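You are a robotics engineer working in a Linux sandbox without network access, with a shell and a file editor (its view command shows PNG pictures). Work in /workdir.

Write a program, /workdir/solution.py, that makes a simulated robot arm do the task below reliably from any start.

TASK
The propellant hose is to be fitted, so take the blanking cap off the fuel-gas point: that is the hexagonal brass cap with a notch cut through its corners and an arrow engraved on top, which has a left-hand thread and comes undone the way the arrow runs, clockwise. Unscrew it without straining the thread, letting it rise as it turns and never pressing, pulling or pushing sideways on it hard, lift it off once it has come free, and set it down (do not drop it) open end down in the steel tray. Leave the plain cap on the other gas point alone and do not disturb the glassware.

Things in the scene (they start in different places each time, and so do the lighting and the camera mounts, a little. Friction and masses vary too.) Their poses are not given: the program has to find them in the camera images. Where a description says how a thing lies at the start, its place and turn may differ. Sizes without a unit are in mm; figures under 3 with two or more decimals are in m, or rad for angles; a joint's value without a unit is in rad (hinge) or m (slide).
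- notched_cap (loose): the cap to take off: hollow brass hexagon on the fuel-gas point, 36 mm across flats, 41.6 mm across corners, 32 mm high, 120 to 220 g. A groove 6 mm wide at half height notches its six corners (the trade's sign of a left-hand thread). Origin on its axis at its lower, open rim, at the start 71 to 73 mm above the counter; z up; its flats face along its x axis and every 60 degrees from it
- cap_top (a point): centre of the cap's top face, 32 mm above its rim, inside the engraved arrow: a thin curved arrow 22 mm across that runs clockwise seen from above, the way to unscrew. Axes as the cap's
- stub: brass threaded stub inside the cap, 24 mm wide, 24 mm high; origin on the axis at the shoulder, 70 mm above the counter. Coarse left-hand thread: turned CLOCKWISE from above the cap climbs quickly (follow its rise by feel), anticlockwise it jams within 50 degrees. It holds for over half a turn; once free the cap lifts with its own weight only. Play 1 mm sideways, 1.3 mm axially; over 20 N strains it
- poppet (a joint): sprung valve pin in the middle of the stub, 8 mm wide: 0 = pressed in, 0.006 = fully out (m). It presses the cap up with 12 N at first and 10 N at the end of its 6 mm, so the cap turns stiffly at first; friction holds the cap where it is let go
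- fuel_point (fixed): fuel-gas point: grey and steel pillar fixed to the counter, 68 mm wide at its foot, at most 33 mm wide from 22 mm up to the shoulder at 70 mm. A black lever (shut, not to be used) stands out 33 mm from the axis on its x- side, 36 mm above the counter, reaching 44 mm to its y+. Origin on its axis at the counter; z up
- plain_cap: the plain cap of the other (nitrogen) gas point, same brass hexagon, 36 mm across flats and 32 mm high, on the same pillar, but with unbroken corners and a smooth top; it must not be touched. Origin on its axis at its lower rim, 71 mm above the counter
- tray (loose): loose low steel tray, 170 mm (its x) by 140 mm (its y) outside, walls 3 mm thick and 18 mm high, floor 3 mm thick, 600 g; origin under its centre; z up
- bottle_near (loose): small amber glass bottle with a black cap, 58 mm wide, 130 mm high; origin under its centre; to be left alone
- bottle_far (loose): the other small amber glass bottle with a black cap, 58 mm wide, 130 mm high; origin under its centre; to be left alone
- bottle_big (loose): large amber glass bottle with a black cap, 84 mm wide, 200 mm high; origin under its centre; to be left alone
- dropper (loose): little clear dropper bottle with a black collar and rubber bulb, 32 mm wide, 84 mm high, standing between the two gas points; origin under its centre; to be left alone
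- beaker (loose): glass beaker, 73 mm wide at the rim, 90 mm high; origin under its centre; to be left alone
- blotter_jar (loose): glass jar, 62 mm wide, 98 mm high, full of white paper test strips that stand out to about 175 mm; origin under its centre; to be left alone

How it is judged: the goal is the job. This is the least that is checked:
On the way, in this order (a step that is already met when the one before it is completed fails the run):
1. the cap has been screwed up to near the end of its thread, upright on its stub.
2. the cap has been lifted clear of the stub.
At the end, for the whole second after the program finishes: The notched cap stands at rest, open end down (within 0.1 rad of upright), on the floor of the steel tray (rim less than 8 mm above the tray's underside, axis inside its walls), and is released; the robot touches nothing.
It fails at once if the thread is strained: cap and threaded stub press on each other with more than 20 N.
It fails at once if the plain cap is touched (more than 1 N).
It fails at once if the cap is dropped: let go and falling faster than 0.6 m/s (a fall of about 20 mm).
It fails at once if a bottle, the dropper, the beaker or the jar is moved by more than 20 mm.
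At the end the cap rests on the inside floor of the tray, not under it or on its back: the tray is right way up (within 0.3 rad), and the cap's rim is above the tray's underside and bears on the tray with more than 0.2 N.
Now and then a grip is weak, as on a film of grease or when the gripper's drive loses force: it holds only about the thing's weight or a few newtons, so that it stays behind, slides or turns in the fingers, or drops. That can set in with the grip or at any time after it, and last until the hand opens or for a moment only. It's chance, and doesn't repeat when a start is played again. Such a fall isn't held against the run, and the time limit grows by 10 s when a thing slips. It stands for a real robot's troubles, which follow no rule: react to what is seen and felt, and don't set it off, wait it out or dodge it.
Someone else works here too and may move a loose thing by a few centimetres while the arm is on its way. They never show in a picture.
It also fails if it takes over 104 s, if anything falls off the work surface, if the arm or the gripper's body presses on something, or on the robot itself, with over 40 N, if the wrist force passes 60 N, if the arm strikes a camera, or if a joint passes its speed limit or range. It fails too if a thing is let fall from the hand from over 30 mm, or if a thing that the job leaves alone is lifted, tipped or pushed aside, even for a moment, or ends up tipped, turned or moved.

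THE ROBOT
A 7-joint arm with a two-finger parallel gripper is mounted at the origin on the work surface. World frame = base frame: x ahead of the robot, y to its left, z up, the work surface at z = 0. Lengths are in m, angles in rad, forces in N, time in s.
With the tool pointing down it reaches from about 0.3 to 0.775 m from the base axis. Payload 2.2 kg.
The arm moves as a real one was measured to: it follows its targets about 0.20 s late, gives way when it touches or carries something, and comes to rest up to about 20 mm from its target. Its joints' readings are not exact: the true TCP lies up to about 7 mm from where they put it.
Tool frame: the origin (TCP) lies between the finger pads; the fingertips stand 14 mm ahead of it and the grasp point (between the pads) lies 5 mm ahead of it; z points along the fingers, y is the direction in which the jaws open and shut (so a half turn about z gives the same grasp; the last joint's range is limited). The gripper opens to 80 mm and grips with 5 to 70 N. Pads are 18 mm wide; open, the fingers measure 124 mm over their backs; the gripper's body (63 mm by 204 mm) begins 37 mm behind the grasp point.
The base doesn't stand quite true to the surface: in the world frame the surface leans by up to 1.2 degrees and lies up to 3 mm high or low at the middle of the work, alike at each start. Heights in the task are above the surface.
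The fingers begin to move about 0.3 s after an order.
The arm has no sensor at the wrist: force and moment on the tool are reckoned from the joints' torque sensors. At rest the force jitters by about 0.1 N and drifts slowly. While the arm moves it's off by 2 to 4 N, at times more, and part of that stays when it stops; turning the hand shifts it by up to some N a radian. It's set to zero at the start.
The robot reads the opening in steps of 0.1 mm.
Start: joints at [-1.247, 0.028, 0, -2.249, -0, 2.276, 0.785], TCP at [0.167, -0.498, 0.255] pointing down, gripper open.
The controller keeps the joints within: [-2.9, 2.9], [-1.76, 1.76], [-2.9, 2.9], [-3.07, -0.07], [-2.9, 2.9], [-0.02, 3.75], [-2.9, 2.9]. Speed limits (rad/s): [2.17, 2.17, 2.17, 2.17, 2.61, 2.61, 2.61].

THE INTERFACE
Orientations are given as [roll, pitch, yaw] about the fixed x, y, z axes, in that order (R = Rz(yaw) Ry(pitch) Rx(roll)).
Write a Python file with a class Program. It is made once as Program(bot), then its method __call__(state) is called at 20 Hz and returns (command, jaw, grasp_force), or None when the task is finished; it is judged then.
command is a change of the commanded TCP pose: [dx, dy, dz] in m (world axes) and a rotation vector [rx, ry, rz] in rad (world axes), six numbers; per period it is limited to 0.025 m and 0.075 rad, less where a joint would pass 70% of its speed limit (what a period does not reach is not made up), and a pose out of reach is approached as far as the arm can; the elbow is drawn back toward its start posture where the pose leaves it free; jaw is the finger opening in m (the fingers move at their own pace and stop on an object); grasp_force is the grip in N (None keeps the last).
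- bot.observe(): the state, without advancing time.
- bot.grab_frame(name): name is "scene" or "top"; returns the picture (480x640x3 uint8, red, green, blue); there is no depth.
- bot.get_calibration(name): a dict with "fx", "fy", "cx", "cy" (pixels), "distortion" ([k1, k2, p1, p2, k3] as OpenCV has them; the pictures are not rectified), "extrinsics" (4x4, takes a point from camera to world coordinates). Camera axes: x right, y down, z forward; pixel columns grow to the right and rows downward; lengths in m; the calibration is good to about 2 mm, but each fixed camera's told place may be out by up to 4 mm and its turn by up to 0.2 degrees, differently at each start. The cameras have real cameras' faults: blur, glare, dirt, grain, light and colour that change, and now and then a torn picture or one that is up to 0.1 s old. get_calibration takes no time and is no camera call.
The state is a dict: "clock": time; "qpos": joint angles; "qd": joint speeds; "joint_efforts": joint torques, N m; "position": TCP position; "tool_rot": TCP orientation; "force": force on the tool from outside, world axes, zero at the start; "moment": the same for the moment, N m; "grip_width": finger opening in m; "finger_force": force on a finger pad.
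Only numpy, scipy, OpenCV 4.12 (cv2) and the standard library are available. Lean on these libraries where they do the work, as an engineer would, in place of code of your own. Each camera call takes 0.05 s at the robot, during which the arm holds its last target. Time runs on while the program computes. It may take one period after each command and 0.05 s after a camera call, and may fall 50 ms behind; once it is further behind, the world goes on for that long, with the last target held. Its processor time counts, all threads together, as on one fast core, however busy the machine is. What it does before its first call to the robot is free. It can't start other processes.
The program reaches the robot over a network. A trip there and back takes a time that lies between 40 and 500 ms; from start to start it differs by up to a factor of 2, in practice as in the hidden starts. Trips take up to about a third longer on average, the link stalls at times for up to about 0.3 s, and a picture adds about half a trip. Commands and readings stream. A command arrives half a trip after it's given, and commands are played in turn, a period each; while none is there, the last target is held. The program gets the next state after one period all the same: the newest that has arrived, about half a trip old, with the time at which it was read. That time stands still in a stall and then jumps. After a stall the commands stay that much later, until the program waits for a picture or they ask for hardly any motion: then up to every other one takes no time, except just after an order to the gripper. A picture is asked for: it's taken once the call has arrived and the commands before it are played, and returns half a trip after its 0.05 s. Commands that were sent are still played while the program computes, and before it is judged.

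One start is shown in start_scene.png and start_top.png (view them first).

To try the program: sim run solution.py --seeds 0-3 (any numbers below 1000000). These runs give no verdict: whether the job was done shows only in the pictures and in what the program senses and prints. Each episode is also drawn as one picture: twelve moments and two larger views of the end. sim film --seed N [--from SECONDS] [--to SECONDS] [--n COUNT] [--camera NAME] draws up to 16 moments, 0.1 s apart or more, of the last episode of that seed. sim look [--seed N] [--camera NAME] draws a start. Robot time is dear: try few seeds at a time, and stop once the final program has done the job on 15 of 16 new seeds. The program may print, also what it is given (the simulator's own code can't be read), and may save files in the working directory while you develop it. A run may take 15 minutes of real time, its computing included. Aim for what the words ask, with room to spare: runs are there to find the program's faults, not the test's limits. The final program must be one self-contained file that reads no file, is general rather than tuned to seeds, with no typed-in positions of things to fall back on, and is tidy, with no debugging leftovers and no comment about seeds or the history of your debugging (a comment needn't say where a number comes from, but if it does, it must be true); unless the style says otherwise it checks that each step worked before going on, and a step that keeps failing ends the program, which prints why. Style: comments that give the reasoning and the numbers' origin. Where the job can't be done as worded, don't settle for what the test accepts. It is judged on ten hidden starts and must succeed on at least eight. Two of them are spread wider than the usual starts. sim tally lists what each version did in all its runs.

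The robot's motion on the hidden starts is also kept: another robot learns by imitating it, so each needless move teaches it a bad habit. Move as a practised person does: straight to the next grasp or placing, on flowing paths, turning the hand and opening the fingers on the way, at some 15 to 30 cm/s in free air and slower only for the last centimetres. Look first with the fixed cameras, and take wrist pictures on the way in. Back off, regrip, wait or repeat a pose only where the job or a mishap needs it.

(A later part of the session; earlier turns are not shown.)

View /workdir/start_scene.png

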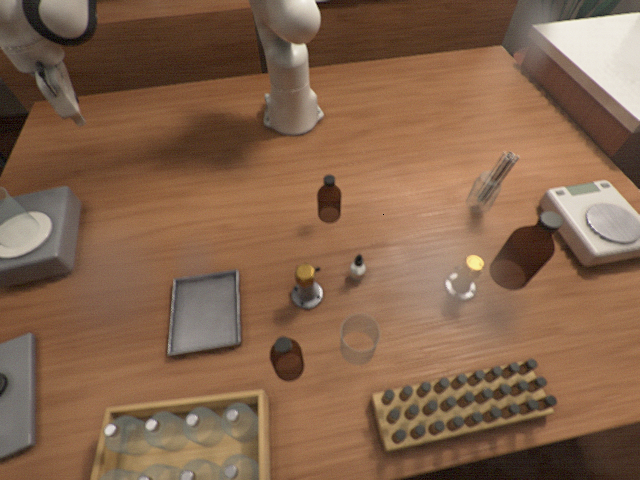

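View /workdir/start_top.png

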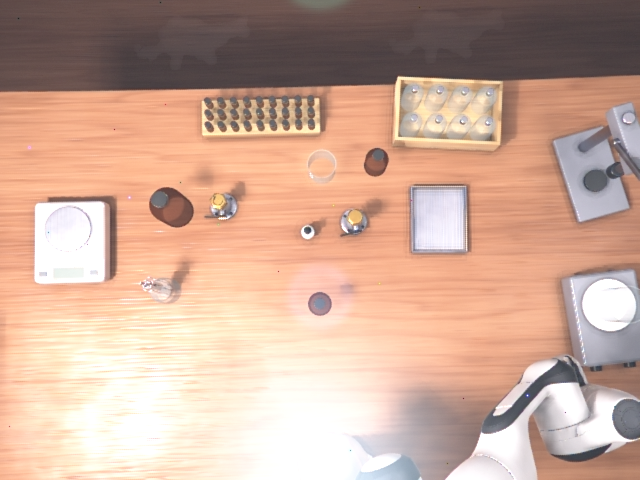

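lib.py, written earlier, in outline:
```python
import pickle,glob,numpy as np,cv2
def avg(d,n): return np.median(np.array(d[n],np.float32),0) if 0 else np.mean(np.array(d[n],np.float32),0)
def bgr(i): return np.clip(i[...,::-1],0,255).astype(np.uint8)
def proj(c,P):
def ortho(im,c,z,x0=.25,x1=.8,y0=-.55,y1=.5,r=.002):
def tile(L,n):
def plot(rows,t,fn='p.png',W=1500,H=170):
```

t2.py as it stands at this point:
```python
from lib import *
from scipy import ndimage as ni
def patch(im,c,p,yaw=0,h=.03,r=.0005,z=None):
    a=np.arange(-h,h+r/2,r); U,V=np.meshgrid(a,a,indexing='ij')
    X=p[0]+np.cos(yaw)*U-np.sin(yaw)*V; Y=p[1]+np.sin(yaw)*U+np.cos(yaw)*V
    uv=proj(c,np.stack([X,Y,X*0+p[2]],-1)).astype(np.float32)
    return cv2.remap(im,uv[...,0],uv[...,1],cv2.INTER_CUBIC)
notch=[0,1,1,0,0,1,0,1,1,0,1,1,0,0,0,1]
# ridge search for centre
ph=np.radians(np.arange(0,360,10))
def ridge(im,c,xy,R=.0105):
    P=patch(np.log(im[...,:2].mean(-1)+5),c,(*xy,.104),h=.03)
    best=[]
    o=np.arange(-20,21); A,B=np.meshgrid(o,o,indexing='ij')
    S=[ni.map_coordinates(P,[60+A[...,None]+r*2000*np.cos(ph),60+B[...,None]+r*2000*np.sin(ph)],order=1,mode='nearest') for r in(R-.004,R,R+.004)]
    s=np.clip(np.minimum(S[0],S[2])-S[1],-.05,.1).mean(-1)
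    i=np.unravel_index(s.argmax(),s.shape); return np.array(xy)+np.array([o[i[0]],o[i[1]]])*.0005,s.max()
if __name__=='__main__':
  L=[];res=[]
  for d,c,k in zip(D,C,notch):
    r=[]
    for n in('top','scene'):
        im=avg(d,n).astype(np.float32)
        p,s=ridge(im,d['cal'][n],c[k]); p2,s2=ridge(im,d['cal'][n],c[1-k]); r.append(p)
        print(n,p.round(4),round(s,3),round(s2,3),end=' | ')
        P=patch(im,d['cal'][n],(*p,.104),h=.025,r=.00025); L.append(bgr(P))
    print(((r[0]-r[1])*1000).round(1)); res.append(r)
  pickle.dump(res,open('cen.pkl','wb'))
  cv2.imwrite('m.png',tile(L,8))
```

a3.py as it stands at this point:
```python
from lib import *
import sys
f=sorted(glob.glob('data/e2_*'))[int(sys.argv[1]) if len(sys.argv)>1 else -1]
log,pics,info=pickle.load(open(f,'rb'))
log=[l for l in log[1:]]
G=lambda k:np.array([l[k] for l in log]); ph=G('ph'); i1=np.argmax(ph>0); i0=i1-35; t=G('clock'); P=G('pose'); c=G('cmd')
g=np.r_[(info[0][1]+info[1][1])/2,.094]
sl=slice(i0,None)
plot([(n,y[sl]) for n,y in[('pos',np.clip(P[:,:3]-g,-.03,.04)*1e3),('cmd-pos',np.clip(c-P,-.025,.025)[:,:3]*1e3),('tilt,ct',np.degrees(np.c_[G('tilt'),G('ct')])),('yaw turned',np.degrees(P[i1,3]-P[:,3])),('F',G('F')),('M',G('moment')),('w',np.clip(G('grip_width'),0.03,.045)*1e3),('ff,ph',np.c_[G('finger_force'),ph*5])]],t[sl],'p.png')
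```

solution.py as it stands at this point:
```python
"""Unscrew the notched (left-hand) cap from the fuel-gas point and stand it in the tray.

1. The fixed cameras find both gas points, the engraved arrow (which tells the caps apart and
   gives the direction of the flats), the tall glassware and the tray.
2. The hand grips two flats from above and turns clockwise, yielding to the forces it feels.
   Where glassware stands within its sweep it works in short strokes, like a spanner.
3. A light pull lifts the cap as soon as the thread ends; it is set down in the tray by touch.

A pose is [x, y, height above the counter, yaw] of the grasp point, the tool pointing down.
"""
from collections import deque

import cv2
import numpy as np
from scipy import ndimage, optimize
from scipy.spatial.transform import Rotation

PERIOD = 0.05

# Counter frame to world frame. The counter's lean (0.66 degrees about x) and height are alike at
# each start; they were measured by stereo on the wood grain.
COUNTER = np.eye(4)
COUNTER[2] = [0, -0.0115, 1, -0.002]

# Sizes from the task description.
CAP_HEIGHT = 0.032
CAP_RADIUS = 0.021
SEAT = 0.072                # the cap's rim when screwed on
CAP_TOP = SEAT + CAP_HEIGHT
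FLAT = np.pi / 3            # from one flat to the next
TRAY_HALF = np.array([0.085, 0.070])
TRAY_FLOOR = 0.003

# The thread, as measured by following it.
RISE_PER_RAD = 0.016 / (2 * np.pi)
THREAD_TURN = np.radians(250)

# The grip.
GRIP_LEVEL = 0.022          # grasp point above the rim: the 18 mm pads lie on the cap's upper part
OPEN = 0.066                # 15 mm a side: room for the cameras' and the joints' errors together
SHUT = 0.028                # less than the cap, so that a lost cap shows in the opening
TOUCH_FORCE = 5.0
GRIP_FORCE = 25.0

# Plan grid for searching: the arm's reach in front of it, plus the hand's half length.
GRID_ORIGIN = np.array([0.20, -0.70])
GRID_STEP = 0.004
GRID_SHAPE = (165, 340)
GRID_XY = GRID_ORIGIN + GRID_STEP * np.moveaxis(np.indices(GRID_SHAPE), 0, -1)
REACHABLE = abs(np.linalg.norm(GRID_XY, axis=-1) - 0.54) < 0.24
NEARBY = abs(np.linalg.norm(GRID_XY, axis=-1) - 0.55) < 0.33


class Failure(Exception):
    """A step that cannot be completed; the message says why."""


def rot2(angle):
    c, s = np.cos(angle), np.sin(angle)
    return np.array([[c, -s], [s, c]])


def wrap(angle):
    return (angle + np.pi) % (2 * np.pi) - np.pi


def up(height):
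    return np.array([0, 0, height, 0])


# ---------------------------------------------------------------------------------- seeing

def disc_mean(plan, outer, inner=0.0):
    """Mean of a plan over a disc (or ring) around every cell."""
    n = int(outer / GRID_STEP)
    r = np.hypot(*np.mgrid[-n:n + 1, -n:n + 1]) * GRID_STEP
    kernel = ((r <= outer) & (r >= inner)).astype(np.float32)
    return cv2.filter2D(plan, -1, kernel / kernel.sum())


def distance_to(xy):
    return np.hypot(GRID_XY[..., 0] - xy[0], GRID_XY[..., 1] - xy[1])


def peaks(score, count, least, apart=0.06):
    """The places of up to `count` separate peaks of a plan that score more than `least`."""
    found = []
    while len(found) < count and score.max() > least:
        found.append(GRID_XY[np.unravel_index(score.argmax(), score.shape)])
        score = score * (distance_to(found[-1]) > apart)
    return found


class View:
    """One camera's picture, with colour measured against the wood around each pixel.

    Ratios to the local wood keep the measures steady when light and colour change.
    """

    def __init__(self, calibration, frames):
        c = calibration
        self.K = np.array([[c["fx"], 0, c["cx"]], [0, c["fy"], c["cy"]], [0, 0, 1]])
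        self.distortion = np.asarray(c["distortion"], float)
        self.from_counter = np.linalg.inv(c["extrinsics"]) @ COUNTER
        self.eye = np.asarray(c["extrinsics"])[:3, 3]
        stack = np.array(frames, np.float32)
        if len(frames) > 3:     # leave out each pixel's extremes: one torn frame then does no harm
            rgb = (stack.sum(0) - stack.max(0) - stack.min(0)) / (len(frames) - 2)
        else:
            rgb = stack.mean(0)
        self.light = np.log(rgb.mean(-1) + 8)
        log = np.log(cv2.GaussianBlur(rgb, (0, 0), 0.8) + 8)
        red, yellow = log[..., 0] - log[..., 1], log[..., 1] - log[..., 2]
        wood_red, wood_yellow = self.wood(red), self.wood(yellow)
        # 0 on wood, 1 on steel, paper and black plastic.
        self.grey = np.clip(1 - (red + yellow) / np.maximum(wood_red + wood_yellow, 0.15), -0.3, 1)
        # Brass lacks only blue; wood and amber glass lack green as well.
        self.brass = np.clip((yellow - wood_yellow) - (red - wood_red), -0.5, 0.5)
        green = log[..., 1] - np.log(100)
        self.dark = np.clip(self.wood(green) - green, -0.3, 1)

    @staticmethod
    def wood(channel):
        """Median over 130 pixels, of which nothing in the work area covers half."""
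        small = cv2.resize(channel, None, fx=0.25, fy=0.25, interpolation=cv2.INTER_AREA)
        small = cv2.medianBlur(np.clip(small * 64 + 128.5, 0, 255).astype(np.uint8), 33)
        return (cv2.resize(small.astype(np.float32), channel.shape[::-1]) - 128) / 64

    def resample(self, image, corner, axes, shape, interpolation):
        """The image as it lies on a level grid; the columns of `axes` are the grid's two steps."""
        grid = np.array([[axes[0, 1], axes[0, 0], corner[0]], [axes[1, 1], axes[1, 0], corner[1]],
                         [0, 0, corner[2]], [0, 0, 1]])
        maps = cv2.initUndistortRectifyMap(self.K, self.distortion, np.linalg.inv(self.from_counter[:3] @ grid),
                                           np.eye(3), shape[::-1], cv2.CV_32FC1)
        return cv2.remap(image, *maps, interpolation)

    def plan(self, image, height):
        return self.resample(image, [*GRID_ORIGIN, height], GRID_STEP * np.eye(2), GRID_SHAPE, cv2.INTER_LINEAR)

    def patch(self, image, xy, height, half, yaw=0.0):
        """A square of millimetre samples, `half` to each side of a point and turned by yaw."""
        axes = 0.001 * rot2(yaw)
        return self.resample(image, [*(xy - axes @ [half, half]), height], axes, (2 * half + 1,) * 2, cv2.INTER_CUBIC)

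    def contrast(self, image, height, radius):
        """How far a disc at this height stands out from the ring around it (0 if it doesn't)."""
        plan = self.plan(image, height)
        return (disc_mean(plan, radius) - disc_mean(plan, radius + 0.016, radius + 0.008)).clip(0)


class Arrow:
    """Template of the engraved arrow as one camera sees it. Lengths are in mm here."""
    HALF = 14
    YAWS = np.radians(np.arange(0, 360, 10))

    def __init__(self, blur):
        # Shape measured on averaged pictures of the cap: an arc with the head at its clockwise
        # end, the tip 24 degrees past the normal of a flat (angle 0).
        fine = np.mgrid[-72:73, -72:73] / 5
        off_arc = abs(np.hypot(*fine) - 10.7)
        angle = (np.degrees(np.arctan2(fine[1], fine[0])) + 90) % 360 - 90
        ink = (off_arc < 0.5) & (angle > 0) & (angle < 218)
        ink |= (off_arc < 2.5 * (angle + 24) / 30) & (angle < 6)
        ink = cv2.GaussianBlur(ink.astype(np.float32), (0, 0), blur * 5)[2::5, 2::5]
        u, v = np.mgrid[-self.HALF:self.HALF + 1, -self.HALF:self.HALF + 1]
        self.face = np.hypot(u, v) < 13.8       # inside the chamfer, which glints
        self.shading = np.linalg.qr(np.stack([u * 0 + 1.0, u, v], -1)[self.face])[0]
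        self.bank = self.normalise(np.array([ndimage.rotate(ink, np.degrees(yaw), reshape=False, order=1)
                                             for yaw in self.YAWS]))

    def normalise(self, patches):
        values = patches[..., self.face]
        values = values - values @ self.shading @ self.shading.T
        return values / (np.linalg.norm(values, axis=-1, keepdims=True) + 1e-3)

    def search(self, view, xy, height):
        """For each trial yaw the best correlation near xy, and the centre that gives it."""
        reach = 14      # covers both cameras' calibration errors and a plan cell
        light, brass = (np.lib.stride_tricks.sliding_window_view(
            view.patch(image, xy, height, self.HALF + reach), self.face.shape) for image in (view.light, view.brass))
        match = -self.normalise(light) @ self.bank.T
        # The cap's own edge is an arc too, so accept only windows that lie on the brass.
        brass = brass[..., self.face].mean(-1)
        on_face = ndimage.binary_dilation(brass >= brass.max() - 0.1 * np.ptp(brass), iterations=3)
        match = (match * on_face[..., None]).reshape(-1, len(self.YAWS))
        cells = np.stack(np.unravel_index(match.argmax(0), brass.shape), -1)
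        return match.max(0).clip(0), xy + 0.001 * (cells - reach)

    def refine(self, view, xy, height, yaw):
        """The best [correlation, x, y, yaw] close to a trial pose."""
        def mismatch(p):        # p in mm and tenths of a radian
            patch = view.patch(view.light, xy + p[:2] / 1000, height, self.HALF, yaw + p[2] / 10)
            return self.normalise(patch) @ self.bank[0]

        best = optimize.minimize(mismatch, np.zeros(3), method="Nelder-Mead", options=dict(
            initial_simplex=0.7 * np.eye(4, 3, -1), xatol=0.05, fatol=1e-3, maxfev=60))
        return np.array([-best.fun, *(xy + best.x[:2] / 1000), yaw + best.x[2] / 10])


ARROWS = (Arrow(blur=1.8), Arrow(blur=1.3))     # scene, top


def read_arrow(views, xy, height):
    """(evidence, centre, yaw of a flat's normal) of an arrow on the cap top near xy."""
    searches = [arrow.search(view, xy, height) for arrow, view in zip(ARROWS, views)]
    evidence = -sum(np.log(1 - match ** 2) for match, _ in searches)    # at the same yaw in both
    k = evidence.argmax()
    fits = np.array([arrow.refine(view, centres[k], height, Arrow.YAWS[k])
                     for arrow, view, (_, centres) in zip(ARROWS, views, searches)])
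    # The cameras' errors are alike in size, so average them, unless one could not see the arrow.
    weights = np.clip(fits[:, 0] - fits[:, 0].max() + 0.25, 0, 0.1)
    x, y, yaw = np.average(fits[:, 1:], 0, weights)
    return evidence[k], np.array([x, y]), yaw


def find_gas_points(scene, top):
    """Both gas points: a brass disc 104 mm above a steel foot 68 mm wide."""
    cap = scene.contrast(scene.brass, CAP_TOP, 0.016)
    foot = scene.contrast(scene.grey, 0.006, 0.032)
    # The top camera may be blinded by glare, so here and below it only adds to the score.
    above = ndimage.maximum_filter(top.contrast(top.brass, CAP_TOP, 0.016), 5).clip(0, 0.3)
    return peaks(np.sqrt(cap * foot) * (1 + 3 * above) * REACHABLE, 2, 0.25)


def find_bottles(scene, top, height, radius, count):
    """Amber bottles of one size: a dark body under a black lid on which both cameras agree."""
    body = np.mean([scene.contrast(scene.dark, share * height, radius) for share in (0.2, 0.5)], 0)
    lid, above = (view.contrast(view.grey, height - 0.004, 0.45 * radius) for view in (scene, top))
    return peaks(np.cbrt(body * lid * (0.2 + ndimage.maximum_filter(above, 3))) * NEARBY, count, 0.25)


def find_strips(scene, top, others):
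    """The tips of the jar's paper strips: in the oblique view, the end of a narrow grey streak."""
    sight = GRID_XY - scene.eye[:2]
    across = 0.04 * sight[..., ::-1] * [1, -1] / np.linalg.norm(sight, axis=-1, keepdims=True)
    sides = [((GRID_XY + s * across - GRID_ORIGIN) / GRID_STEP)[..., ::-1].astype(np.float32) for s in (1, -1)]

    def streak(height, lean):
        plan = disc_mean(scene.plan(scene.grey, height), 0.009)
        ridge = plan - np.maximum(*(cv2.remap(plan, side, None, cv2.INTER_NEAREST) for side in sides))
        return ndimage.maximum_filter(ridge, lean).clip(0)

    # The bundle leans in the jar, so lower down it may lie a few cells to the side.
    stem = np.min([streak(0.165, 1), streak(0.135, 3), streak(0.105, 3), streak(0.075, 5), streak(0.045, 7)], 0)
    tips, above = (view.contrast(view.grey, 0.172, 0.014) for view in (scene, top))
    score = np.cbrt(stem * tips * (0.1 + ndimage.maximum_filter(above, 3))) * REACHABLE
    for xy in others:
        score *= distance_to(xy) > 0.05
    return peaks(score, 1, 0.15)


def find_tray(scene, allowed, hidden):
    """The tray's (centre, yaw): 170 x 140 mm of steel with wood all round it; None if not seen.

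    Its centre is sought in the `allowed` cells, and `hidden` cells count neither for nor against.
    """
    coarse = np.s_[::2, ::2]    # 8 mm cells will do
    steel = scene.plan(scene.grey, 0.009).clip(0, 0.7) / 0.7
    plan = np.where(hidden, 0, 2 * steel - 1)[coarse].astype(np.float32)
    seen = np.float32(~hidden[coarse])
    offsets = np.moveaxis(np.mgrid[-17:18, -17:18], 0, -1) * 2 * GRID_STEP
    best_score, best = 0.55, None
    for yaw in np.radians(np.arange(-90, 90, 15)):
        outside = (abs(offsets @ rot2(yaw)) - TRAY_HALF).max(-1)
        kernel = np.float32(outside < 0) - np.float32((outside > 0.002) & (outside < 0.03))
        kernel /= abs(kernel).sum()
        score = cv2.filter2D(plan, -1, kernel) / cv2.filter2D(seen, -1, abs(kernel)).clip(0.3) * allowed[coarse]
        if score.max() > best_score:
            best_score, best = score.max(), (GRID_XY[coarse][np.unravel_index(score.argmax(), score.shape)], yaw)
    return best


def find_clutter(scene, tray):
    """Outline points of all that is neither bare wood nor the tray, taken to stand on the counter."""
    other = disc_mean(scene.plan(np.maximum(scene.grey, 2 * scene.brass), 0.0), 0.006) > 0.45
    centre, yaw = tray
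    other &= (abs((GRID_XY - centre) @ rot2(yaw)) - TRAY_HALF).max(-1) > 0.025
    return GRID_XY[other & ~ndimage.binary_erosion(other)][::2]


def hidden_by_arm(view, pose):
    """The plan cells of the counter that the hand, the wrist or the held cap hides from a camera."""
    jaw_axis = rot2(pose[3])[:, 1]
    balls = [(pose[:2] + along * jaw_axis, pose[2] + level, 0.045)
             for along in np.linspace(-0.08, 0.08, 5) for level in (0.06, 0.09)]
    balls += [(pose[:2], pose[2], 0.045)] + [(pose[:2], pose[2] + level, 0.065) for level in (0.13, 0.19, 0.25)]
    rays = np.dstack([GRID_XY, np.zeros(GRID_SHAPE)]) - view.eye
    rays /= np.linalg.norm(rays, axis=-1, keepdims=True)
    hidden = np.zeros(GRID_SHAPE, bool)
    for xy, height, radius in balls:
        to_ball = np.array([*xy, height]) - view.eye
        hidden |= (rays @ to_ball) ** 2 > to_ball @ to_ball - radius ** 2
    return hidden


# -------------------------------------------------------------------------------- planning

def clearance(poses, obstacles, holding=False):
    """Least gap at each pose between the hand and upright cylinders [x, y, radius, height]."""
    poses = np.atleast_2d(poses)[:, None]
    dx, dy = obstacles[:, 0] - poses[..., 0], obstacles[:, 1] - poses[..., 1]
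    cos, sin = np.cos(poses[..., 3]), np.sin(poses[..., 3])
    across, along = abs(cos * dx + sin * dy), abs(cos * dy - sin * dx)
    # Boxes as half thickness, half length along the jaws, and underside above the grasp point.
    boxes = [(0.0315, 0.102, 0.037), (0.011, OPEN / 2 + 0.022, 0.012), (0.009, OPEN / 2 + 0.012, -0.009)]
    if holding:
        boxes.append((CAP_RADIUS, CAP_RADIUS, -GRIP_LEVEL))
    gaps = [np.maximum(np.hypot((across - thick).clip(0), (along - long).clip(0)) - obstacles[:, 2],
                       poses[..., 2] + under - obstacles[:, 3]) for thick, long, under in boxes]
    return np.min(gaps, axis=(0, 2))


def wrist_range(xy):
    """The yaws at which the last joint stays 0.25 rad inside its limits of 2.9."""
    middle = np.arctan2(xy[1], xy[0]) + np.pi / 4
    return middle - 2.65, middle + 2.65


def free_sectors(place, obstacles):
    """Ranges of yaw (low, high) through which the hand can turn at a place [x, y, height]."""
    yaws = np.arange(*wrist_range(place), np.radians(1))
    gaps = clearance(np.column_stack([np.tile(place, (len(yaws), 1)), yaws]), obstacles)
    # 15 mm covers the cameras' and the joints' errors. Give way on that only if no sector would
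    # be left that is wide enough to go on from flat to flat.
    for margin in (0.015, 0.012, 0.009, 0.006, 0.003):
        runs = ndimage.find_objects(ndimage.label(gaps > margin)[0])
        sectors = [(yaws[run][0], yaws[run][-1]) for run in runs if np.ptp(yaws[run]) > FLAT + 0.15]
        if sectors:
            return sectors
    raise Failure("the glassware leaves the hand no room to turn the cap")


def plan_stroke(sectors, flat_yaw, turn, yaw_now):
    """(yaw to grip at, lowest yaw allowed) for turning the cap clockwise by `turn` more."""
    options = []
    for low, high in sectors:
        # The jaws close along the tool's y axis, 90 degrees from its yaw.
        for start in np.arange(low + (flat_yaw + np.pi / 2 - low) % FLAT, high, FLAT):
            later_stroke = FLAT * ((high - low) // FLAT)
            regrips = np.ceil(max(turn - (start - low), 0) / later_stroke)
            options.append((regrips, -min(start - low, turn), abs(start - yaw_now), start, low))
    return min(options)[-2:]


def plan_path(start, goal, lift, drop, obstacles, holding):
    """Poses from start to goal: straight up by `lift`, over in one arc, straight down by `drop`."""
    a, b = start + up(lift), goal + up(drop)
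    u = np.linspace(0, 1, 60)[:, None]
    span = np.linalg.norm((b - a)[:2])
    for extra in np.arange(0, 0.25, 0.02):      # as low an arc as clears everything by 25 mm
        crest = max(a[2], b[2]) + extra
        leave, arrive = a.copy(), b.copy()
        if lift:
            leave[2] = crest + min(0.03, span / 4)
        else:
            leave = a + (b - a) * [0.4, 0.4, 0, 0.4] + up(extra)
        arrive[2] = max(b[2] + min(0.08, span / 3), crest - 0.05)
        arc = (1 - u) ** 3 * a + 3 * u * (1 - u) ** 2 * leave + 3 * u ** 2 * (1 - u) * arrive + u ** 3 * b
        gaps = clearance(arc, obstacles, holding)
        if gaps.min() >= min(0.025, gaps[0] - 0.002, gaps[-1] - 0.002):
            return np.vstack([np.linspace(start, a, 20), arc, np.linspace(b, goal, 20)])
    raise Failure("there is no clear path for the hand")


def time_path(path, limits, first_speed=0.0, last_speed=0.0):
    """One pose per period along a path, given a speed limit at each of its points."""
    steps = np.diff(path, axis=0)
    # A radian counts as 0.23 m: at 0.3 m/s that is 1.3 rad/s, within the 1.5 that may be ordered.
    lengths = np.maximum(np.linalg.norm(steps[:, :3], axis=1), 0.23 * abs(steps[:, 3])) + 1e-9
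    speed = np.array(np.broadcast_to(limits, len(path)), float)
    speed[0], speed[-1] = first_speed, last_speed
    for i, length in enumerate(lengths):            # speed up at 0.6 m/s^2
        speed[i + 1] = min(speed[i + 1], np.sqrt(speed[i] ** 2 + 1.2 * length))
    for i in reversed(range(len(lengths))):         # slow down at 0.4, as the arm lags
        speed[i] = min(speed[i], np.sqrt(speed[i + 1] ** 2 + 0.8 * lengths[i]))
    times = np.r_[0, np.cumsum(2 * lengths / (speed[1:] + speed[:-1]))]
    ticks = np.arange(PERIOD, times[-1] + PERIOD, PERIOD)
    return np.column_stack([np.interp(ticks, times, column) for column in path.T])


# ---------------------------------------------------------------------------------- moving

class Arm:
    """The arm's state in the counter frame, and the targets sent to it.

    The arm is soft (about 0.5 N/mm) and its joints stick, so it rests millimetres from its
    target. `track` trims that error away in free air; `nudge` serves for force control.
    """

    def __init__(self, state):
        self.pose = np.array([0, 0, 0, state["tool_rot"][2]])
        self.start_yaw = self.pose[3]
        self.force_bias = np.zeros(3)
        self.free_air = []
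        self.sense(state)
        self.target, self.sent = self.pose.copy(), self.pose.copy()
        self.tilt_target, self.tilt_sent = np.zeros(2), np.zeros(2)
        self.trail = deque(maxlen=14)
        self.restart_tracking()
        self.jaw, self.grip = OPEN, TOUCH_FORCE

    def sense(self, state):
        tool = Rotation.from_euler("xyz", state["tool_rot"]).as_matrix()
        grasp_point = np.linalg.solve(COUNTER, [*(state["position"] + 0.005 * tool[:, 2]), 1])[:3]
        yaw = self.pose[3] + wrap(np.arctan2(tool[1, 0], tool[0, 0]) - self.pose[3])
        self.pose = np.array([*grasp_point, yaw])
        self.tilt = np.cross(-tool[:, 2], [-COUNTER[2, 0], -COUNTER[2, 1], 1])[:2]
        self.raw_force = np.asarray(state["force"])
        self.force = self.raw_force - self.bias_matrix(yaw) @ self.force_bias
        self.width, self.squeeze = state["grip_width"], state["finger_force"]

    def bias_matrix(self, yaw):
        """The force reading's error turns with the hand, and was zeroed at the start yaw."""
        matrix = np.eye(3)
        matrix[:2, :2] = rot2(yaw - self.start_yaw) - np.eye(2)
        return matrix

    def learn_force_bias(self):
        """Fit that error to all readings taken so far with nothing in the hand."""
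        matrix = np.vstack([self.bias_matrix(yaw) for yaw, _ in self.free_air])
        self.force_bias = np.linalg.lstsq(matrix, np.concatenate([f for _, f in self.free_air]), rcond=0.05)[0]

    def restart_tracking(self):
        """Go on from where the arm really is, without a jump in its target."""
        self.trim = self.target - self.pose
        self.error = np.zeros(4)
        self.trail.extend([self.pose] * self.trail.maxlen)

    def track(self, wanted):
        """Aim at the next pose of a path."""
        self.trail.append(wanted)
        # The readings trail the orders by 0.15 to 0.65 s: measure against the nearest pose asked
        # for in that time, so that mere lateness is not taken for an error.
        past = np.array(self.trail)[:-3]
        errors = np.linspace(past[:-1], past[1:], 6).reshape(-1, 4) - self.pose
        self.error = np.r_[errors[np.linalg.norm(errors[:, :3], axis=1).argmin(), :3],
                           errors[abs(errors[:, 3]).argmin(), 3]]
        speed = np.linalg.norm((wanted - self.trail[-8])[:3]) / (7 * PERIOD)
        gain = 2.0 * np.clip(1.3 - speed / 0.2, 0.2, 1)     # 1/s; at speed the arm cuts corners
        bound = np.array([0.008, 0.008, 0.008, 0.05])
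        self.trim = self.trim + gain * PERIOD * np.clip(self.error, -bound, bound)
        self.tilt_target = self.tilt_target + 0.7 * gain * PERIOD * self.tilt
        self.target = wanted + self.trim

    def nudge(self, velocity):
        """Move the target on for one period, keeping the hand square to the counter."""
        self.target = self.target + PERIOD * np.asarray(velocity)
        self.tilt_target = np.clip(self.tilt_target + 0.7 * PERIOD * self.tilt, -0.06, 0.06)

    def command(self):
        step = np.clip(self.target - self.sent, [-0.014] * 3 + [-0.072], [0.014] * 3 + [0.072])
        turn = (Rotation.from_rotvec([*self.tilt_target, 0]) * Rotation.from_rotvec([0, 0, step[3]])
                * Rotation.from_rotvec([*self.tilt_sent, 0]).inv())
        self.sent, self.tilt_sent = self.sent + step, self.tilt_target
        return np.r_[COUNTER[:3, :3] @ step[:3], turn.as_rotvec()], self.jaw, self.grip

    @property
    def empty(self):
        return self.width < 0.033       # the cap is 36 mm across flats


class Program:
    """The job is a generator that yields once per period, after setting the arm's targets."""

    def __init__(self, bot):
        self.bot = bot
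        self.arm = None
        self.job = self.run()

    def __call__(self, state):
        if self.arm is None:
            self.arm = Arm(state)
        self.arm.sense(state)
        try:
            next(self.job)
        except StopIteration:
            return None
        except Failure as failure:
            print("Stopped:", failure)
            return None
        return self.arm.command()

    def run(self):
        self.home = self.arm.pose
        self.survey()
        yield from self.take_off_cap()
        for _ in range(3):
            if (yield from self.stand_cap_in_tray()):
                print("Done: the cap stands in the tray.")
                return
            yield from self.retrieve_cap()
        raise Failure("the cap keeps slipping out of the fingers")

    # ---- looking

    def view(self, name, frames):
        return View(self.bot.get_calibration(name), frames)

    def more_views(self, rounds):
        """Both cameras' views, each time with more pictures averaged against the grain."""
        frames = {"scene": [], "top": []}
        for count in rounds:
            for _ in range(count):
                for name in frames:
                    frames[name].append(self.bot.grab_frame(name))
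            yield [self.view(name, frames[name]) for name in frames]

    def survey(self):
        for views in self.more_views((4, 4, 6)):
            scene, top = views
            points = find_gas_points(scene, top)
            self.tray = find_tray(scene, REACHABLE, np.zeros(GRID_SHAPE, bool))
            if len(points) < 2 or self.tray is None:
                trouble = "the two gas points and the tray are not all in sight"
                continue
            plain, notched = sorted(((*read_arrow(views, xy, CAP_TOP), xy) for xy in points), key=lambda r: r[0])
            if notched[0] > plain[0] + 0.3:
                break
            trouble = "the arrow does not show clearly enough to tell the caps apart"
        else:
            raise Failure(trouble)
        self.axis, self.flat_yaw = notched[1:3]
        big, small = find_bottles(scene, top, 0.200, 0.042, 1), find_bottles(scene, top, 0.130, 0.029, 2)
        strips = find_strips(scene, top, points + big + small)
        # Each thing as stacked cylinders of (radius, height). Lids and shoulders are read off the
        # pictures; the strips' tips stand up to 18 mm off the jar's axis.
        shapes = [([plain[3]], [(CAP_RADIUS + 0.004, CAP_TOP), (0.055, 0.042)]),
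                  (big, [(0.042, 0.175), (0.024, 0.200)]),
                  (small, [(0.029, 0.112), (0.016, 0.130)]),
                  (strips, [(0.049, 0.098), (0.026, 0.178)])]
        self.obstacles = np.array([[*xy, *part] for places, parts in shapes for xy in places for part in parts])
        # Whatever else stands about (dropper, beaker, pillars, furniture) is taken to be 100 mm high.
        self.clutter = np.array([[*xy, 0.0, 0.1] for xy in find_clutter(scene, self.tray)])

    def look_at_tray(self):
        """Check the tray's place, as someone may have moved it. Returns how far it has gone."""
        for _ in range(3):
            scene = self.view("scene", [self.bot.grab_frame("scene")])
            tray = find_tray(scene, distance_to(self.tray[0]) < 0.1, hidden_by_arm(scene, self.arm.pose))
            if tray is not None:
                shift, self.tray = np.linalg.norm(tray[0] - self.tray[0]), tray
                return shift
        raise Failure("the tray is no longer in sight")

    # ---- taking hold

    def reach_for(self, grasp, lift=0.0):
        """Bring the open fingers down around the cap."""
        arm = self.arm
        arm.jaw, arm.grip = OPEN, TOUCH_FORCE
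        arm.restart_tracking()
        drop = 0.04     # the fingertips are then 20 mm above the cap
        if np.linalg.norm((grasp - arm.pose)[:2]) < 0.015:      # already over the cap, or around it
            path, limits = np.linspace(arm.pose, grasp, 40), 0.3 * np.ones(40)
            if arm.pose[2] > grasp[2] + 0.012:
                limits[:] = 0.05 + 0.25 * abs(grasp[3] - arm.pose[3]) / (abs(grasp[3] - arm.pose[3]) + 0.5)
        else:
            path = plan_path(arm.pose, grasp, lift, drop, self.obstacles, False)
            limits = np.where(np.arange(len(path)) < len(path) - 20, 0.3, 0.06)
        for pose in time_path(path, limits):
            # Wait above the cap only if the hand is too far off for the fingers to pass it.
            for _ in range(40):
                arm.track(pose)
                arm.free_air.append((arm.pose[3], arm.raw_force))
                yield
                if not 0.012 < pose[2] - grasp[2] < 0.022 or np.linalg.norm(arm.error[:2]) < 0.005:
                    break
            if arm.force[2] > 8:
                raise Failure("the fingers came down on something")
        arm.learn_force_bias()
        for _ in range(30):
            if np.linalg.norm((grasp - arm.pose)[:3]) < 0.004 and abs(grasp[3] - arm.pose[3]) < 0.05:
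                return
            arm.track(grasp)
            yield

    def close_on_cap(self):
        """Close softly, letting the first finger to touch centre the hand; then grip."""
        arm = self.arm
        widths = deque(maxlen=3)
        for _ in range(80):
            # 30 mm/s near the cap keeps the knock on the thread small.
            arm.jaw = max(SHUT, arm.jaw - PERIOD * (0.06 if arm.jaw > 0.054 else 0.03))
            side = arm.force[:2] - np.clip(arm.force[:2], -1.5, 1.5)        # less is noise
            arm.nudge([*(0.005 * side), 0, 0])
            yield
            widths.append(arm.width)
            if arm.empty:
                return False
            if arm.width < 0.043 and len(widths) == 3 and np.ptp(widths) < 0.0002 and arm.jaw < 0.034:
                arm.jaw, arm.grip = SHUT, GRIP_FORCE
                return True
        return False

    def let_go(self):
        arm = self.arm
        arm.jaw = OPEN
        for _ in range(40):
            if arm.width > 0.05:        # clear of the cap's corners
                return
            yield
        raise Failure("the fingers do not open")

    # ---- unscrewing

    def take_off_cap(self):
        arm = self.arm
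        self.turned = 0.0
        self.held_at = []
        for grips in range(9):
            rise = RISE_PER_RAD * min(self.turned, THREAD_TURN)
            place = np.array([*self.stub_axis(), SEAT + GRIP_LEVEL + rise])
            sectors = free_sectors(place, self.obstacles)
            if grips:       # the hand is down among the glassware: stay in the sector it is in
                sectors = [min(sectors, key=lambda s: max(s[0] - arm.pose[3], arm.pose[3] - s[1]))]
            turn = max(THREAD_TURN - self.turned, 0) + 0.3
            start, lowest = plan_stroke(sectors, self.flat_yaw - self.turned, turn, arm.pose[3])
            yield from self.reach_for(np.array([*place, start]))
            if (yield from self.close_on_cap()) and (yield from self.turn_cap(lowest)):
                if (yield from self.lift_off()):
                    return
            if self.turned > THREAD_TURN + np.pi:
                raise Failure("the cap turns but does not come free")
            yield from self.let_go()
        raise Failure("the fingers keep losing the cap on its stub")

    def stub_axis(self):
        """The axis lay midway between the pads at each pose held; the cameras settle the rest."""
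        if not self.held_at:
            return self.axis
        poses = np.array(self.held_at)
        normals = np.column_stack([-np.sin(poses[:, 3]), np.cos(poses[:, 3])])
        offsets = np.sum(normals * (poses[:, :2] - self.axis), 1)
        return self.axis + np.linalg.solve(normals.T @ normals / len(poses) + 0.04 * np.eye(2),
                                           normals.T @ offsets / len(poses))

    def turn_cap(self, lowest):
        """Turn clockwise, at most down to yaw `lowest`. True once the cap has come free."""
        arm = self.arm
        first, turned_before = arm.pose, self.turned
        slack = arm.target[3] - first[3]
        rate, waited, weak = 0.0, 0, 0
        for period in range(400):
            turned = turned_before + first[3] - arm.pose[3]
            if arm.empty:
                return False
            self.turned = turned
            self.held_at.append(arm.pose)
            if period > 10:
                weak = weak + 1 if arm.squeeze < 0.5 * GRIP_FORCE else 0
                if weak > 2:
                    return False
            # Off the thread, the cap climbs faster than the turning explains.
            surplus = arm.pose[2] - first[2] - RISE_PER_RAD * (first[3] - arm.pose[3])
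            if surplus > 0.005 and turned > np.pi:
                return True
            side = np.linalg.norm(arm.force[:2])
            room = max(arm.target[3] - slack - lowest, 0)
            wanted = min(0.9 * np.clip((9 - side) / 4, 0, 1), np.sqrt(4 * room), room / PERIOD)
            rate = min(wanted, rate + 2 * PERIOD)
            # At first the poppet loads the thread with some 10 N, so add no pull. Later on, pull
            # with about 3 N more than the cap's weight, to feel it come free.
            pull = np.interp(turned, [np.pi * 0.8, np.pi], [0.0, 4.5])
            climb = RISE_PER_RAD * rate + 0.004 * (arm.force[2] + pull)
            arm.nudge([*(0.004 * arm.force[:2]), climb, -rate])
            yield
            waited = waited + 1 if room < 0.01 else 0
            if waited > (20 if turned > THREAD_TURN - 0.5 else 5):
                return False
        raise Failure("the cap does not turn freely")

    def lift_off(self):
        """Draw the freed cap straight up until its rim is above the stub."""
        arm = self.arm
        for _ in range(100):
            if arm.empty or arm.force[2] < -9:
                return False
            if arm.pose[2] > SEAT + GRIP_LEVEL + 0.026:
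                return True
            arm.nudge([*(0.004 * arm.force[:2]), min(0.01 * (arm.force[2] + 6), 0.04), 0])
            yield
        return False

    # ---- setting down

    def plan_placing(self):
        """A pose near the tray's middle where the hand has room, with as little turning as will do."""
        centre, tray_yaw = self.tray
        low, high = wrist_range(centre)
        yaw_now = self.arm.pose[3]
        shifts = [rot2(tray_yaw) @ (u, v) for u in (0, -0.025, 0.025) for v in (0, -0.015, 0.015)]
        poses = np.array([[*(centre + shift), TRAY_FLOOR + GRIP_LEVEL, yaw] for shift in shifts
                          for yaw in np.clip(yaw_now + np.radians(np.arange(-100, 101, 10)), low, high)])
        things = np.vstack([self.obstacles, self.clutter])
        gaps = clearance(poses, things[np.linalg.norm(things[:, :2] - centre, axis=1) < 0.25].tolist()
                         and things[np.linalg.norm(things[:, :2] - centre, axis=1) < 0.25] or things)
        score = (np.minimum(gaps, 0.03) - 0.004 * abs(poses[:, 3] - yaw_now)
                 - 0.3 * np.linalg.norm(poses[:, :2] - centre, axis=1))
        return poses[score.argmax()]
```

```bash
cd /workdir; python3 - <<'E'
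s=open('solution.py').read()
def rep(a,b):
    global s
    assert s.count(a)==1,a
    s=s.replace(a,b)
rep('''"""Least gap at each pose between the hand and upright cylinders [x, y, radius, height]."""''','''"""Gaps between the hand at each pose (rows) and upright cylinders [x, y, radius, height]."""''')
rep("return np.min(gaps, axis=(0, 2))","return np.min(gaps, axis=0)")
rep("yaws]), obstacles)\n","yaws]), obstacles).min(1)\n")
rep("        if gaps.min() >= min(0.025, gaps[0] - 0.002, gaps[-1] - 0.002):","        if np.all(gaps >= np.minimum(0.025, np.minimum(gaps[0], gaps[-1]) - 0.002)):")
rep('''    def restart_tracking(self):
        """Go on from where the arm really is, without a jump in its target."""
        self.trim = self.target - self.pose
''','''    def restart_tracking(self, lead=0.0):
        """Go on from where the arm is (plus the `lead` of its orders) without a jump in the target."""
        self.trim = self.target - (self.pose + lead)
''')
rep('''        self.pose = np.array([*grasp_point, yaw])
''','''        self.pose, self.clock = np.array([*grasp_point, yaw]), state["clock"]
''')
rep('''        for _ in range(3):
            if (yield from self.stand_cap_in_tray()):
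                print("Done: the cap stands in the tray.")
                return
            yield from self.retrieve_cap()
''','''        for _ in range(3):
            if (yield from self.stand_cap_in_tray()) or (yield from self.retrieve_cap()):
                print("Done: the cap stands in the tray.")
                return
''')
rep('''        self.survey()
''','''        self.turned = 0.0       # how far the cap has been unscrewed
        self.held_at = []       # the hand's poses while it held the cap on the stub
        self.survey()
''')
rep('''        self.turned = 0.0
        self.held_at = []
        for grips''','''        for grips''')
a=s.index("    def look_at_tray"); b=s.index("    # ---- taking hold")
s=s[:a]+'''    def look_at_tray(self, pose):
        """Check the tray's place, as someone may have moved it. False if it cannot be made out."""
        scene = self.view("scene", [self.bot.grab_frame("scene")])
        tray = find_tray(scene, distance_to(self.tray[0]) < 0.1, hidden_by_arm(scene, pose))
        self.tray = tray or self.tray
        return tray is not None

    def off_tray_middle(self, xy):
        """How far a point lies outside the tray's outline (negative inside)."""
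        centre, yaw = self.tray
        return (abs((xy - centre) @ rot2(yaw)) - TRAY_HALF).max()

'''.replace('off_tray_middle','outside_tray')+s[b:]
rep("def reach_for(self, grasp, lift=0.0):","def reach_for(self, grasp, obstacles):")
rep("plan_path(arm.pose, grasp, lift, drop, self.obstacles, False)","plan_path(arm.pose, grasp, 0.0, drop, obstacles, False)")
rep('''            yield from self.reach_for(np.array([*place, start]))
''','''            yield from self.reach_for(np.array([*place, start]), self.obstacles)
            if not grips:       # the fingers take 0.3 s to start closing: time for a picture
                arm.jaw = 0.054
                yield
                self.look_at_tray(arm.pose)
''')
rep('''            self.turned = turned
            self.held_at.append(arm.pose)
            if period > 10:
                weak = weak + 1 if arm.squeeze < 0.5 * GRIP_FORCE else 0
                if weak > 2:
                    return False
''','''            # A weak grip shows as a lack of squeeze, or as the corners prising the fingers apart.
            narrowest = min(narrowest, arm.width)
            if arm.width > narrowest + 0.0015 or (period > 10 and arm.squeeze < 0.5 * GRIP_FORCE):
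                weak += 1
                if weak > 2:
                    return False
            else:
                weak, self.turned = 0, turned
                self.held_at.append(arm.pose)
''')
rep("        rate, waited, weak = 0.0, 0, 0\n","        rate, waited, weak, narrowest = 0.0, 0, 0, arm.width\n")
a=s.index("    def lift_off")
s=s[:a]+'''    def lift_off(self):
        """Draw the freed cap straight up until its rim is above the stub. False if it stays."""
        arm = self.arm
        heights = deque(maxlen=25)
        while arm.pose[2] < SEAT + GRIP_LEVEL + 0.026:
            heights.append(arm.pose[2])
            stuck = len(heights) == heights.maxlen and heights[-1] - heights[0] < 0.002
            if stuck or arm.empty or arm.force[2] < -9:
                return False
            arm.nudge([*(0.004 * arm.force[:2]), min(0.01 * (arm.force[2] + 6), 0.04), 0])
            yield
        self.lift_speed = 0.04
        return True

    # ---- setting down

    def surroundings(self):
        """Everything the hand must avoid away from the stub, the bared fuel point included."""
        fuel_point = [[*self.axis, 0.017, CAP_TOP + 0.004], [*self.axis, 0.055, 0.042]]
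        return np.vstack([self.obstacles, fuel_point, self.clutter])

    def plan_placing(self):
        """A pose near the tray's middle where the hand has room, turning as little as will do."""
        centre, tray_yaw = self.tray
        yaw_now = self.arm.pose[3]
        yaws = np.clip(yaw_now + np.radians(np.arange(-100, 101, 10)), *wrist_range(centre))
        shifts = [rot2(tray_yaw) @ (u, v) for u in (0, -0.025, 0.025) for v in (0, -0.015, 0.015)]
        poses = np.array([[*(centre + shift), TRAY_FLOOR + GRIP_LEVEL, yaw] for shift in shifts for yaw in yaws])
        things = self.surroundings()
        near = things[np.linalg.norm(things[:, :2] - centre, axis=1) < 0.23]
        gaps = clearance(poses, near).min(1, initial=0.03)      # more than 30 mm is no better
        best = np.argmax(gaps - 0.004 * abs(poses[:, 3] - yaw_now)
                         - 0.3 * np.linalg.norm(poses[:, :2] - centre, axis=1))
        if gaps[best] < 0.003:
            raise Failure("there is no room for the hand over the tray")
        return poses[best]

    def follow(self, poses):
        """Carry the cap along timed poses. False as soon as it is lost."""
        for pose in poses:
            self.arm.track(pose)
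            yield
            if self.arm.empty:
                return False
        return True

    def stand_cap_in_tray(self):
        """Carry the cap over, set it down by touch and withdraw. True if it is then seen there."""
        arm = self.arm
        lead = up(0.3 * self.lift_speed)        # the orders run about 0.3 s ahead of the readings
        arm.restart_tracking(lead)
        start, speed = arm.pose + lead, self.lift_speed
        # Straight up until the rim is over the poppet even if the cap hangs from the fingertips.
        lift = float(np.clip(SEAT + GRIP_LEVEL + 0.055 - start[2], 0.005, 0.05))
        for _ in range(4):
            goal = self.plan_placing()
            hover = goal + up(0.04)             # the rim is then 25 mm above the tray's walls
            path = plan_path(start, hover, lift, 0.005, self.surroundings(), True)
            if not (yield from self.follow(time_path(path, 0.28, speed, 0.03))):
                return False
            if any(self.look_at_tray(hover) for _ in range(3)) and self.outside_tray(goal[:2]) < -0.04:
                break
            start, speed, lift = hover, 0.0, 0.005
        else:
            raise Failure("the tray cannot be found under the hand")
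        if not (yield from self.touch_down(hover, goal)):
            return False
        yield from self.let_go()
        yield from self.withdraw()
        scene = self.view("scene", [self.bot.grab_frame("scene")])
        brass = scene.contrast(scene.brass, TRAY_FLOOR + CAP_HEIGHT, 0.018)
        return brass[distance_to(goal[:2]) < 0.02].max() > 0.08

    def touch_down(self, hover, goal):
        """Lower the cap until the tray bears it. False if it is lost on the way."""
        arm = self.arm
        # Slow for the last 20 mm, as the cap may hang lower than it was gripped.
        path = np.linspace(hover, goal - up(0.03), 36)
        recent = deque(maxlen=4)
        for pose in time_path(path, np.where(path[:, 2] > goal[2] + 0.02, 0.08, 0.03), 0.03, 0.03):
            arm.track(pose)
            yield
            if arm.empty:
                return False
            if not recent or arm.clock > recent[-1][0]:     # a stalled link repeats its readings
                recent.append((arm.clock, arm.pose[2], arm.force[2]))
            _, heights, forces = np.array(recent).T
            if len(recent) == 4 and (forces.mean() > 6 or (forces.mean() > 1 and np.ptp(heights) < 0.001)):
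                arm.target = arm.target + up(0.005)         # ease off before the fingers open
                return True
        raise Failure("the cap meets no floor where the tray's should be")

    def withdraw(self):
        """Straight up out of the cameras' way, and clear of all that is low."""
        arm = self.arm
        arm.restart_tracking()
        path = np.linspace(arm.pose, arm.pose + up(max(0.16 - arm.pose[2], 0.02)), 30)
        for pose in time_path(path, 0.25):
            arm.track(pose)
            yield

    # ---- after a slip

    def retrieve_cap(self):
        """Find a cap that has slipped out and take hold of it again. True if it stands in the tray."""
        arm = self.arm
        print("The cap is not where it should be; looking for it.")
        arm.jaw = OPEN
        # Come to rest first: the hand may have been under way.
        for _ in range(6):
            yield
        yield from self.withdraw()
        aside = np.array([*self.home[:3], np.clip(arm.pose[3], *wrist_range(self.home))])
        for pose in time_path(plan_path(arm.pose, aside, 0.0, 0.0, self.obstacles, False), 0.3):
            arm.track(pose)
            yield
        on_stub = CAP_TOP + RISE_PER_RAD * THREAD_TURN
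        for views in self.more_views((4, 4)):
            brass = np.sqrt(np.prod([ndimage.maximum_filter(view.contrast(view.brass, CAP_HEIGHT, 0.016), 3) + 0.02
                                     for view in views], 0)) * REACHABLE
            places = [(xy, CAP_HEIGHT + 0.001) for xy in peaks(brass, 3, 0.05, 0.04)] + [(self.axis, on_stub)]
            evidence, xy, flat_yaw, height = max(((*read_arrow(views, *place), place[1]) for place in places),
                                                 key=lambda r: r[0])
            if evidence > 1.0:
                break
        else:
            raise Failure("the cap is nowhere to be seen standing upright")
        if height == on_stub:
            self.flat_yaw = flat_yaw + self.turned
            yield from self.take_off_cap()
            return False
        self.tray = find_tray(views[0], REACHABLE, distance_to(xy) < 0.04) or self.tray
        if self.outside_tray(xy) < -0.015:
            return True
        yield from self.pick_from_counter(xy, flat_yaw)
        return False

    def pick_from_counter(self, xy, flat_yaw):
        arm = self.arm
        centre, tray_yaw = self.tray
        corners = TRAY_HALF * np.array([[1, 1], [1, -1], [-1, -1], [-1, 1], [1, 1]]) @ rot2(tray_yaw).T + centre
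        walls = [[*point, 0.002, 0.018] for point in np.linspace(corners[:-1], corners[1:], 20).reshape(-1, 2)]
        things = np.vstack([self.surroundings(), walls])
        low, high = wrist_range(xy)
        poses = np.array([[*xy, GRIP_LEVEL, yaw]
                          for yaw in np.arange(low + (flat_yaw + np.pi / 2 - low) % FLAT, high, FLAT)])
        gaps = clearance(poses, things).min(1, initial=0.02)
        best = np.argmax(gaps - 0.002 * abs(poses[:, 3] - arm.pose[3]))
        if gaps[best] < 0.003:
            raise Failure("the cap has fallen where the hand has no room to grip it")
        for _ in range(3):
            yield from self.reach_for(poses[best], things)
            if (yield from self.close_on_cap()):
                for _ in range(12):
                    yield
                    if arm.squeeze > 0.5 * GRIP_FORCE:
                        self.lift_speed = 0.0
                        return
            yield from self.let_go()
        raise Failure("the fingers get no hold on the fallen cap")
'''
open('solution.py','w').write(s)
E
cat > dev_tail.py <<'E'

import pickle,time,os
_P=Program
class _Bot:
    def __init__(s,b,pics): s.b=b; s.pics=pics; s.own=None
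    def get_calibration(s,n): return s.b.get_calibration(n)
    def grab_frame(s,n):
        f=s.b.grab_frame(n); s.pics.append((n,s.own.arm.clock,s.own.arm.pose,f)); return f
class Program(_P):
    def __init__(s,bot):
        s.log=[];s.pics=[];s.ev=[]; b=_Bot(bot,s.pics); b.own=s; _P.__init__(s,b); s.last=None
    def __call__(s,st):
        c=_P.__call__(s,st); a=s.arm
        g=s.job;names=[]
        while g is not None and g.gi_frame is not None: names.append(g.gi_code.co_name); g=g.gi_yieldfrom
        ph=names[-1] if names else 'end'
        if ph!=s.last:
            s.ev.append('%s@%.1f'%(ph,st['clock'])+('(%.0f,w%.1f)'%(np.degrees(s.turned),a.width*1e3) if ph in('lift_off','let_go','turn_cap') else '')+('(z%.1f)'%(a.pose[2]*1e3) if ph in('let_go','close_on_cap') else '')); s.last=ph
        s.log.append(dict(st,cmd=a.sent.copy(),pose=a.pose,tilt=a.tilt,F=a.force,ph=ph,ct=a.tilt_sent.copy(),jaw=a.jaw))
        if c is None:
            print(' '.join(s.ev))
            info={k:getattr(s,k,None) for k in('axis','flat_yaw','obstacles','clutter','tray','turned')}
            if getattr(s,'held_at',None): info['stub']=s.stub_axis(); print('axis',s.axis.round(3),'off',((info['stub']-s.axis)*1e3).round(1),'bias',a.force_bias.round(1))
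            fn='/workdir/data/r_%d_%d.pkl'%(time.time(),os.getpid()); print(fn)
            pickle.dump(dict(log=s.log,pics=s.pics,info=info,cal={n:s.bot.get_calibration(n) for n in('scene','top')}),open(fn,'wb'))
        return c
    def look_at_tray(s,pose):
        old=s.tray[0]; r=_P.look_at_tray(s,pose); s.ev.append('tray(%s,%.0f)'%(r,np.linalg.norm(s.tray[0]-old)*1e3)); return r
E
cat > a5.py <<'E'
from lib import *
import sys
f=sys.argv[1] if len(sys.argv)>1 else sorted(glob.glob('data/r_*'))[-1]
d=pickle.load(open(f,'rb')); log=d['log'][1:]
G=lambda k:np.array([l[k] for l in log]); ph=G('ph'); t=G('clock'); P=G('pose'); c=G('cmd'); i1=np.argmax(ph=='close_on_cap')
g=np.r_[d['info']['axis'],.094]; names=list(dict.fromkeys(ph)); print(names)
v=np.linalg.norm(np.diff(P[:,:3],axis=0,prepend=P[:1,:3]),axis=1)/np.maximum(np.diff(t,prepend=0),.04)
Mt=G('moment')+np.cross([0,0,.12],G('force'))
plot([('pos',np.clip(P[:,:3]-g,-.02,.04)*1e3),('z, speed',np.c_[P[:,2],v]),('cmd-pos',np.clip(c-P,-.025,.025)[:,:3]*1e3),('tilt,ct',np.degrees(np.c_[G('tilt'),G('ct')])),('yaw turned',np.degrees(P[i1,3]-P[:,3])),('F',G('F')),('M at thread',Mt),('w,ff,ph',np.c_[G('grip_width')*1e3,G('finger_force'),[5*names.index(p) for p in ph]])],t,'p.png')
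E
cat > t10.py <<'E'
from lib import *
import solution as S,time
from t2 import notch
for i,d in enumerate(D):
    t0=time.process_time()
    V=[S.View(d['cal'][n],d[n][:4]) for n in('scene','top')]
    pts=S.find_gas_points(*V); pts.sort(key=lambda p:np.linalg.norm(p-C[i][notch[i]]))
    r=[S.read_arrow(V,p,.104) for p in pts]
    print(i,'%.2f %.2f'%(r[0][0],r[1][0]),r[0][1].round(4),np.degrees(r[0][2]).round(),S.find_tray(V[0],S.REACHABLE,np.zeros(S.GRID_SHAPE,bool)),round(time.process_time()-t0,2))
E
OMP_NUM_THREADS=1 python3 t10.py; cat solution.py dev_tail.py > dev.py; sim run dev.py --seeds 1,3 || sim run dev.py --seeds 3
```

```text
0 2.58 0.92 [ 0.572  -0.1286] 84.0 (array([ 0.496, -0.452]), np.float64(-0.2617993877991494)) 1.31
1 1.42 0.92 [0.567  0.2841] 38.0 (array([ 0.56 , -0.412]), np.float64(-0.2617993877991494)) 1.03
2 2.08 0.89 [0.4889 0.2712] 32.0 (array([ 0.504, -0.212]), np.float64(0.2617993877991494)) 0.79
3 2.31 0.91 [ 0.4484 -0.0649] 70.0 (array([ 0.568, -0.356]), np.float64(-0.2617993877991494)) 0.61
4 1.45 0.82 [ 0.5489 -0.0928] 40.0 (array([ 0.512, -0.236]), np.float64(0.0)) 0.75
5 3.12 0.93 [0.6468 0.0822] 25.0 (array([ 0.552, -0.204]), np.float64(0.2617993877991494)) 0.71
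6 2.38 0.74 [0.503  0.0614] 37.0 (array([ 0.528, -0.284]), np.float64(0.2617993877991494)) 0.56
7 2.37 1.05 [0.5883 0.2207] 36.0 (array([ 0.568, -0.316]), np.float64(-0.2617993877991494)) 0.54
8 1.50 0.92 [0.4946 0.1754] 66.0 (array([ 0.4  , -0.268]), np.float64(-0.2617993877991494)) 0.56
9 1.11 1.15 [ 0.5883 -0.0793] 76.0 (array([ 0.48 , -0.228]), np.float64(-0.2617993877991494)) 0.55
10 2.04 0.85 [0.6275 0.0766] 38.0 (array([ 0.488, -0.204]), np.float64(-0.2617993877991494)) 0.57
11 2.32 1.08 [0.5936 0.1803] 24.0 (array([ 0.368, -0.436]), np.float64(0.2617993877991494)) 0.55
12 2.86 0.99 [ 0.562  -0.0616] 24.0 (array([ 0.584, -0.22 ]), np.float64(0.0)) 0.7
13 2.41 0.91 [0.5747 0.0852] 31.0 (array([ 0.464, -0.356]), np.float64(0.0)) 0.7
14 2.29 0.92 [ 0.5922 -0.0024] 83.0 (array([ 0.624, -0.34 ]), np.float64(-0.2617993877991494)) 0.84
15 3.33 0.85 [0.5378 0.3318] 30.0 (array([ 0.64 , -0.236]), np.float64(0.0)) 0.61
seed 1: ran (23.16 s, 0.54 s of it while the program computed)
  peaks (forces smoothed over 0.04 s; joint_speed as a share of its limit): {'wrist_N': 9.16, 'joint_speed': 0.37}
  printed:
    Done: the cap stands in the tray.
    reach_for@0.0 take_off_cap@7.2 tray(True,0) close_on_cap@7.2(z95.2) turn_cap@8.7(0,w35.9) lift_off@15.7(292,w35.9) follow@16.2 tray(True,0) touch_down@18.1 let_go@19.8(292,w35.9)(z27.4) withdraw@20.5 end@21.6
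    axis [ 0.572 -0.129] off [ 4.5 -8. ] bias [ 1.7 -3.2 -0.1]
    /workdir/data/r_1799216916_12295.pkl
seed 3: ran (21.68 s, 0.48 s of it while the program computed)
  peaks (forces smoothed over 0.04 s; joint_speed as a share of its limit): {'wrist_N': 9.29, 'joint_speed': 0.38}; upsets: ['tray was moved 25 mm at 15.7 s']
  printed:
    Done: the cap stands in the tray.
    reach_for@0.0 take_off_cap@6.8 tray(True,0) close_on_cap@6.8(z96.4) turn_cap@8.3(0,w37.9) lift_off@14.4(273,w37.4) follow@14.9 tray(True,33) touch_down@16.7 let_go@18.4(273,w37.4)(z29.8) withdraw@19.0 end@20.1
    axis [ 0.448 -0.065] off [ 3.  -0.7] bias [ 0.6  1.3 -1.9]
    /workdir/data/r_1799216920_12294.pkl
seed 1 drawn, picture: /workdir/pics/film_21_1.png
seed 3 drawn, picture: /workdir/pics/film_21_3.png
2 run
```

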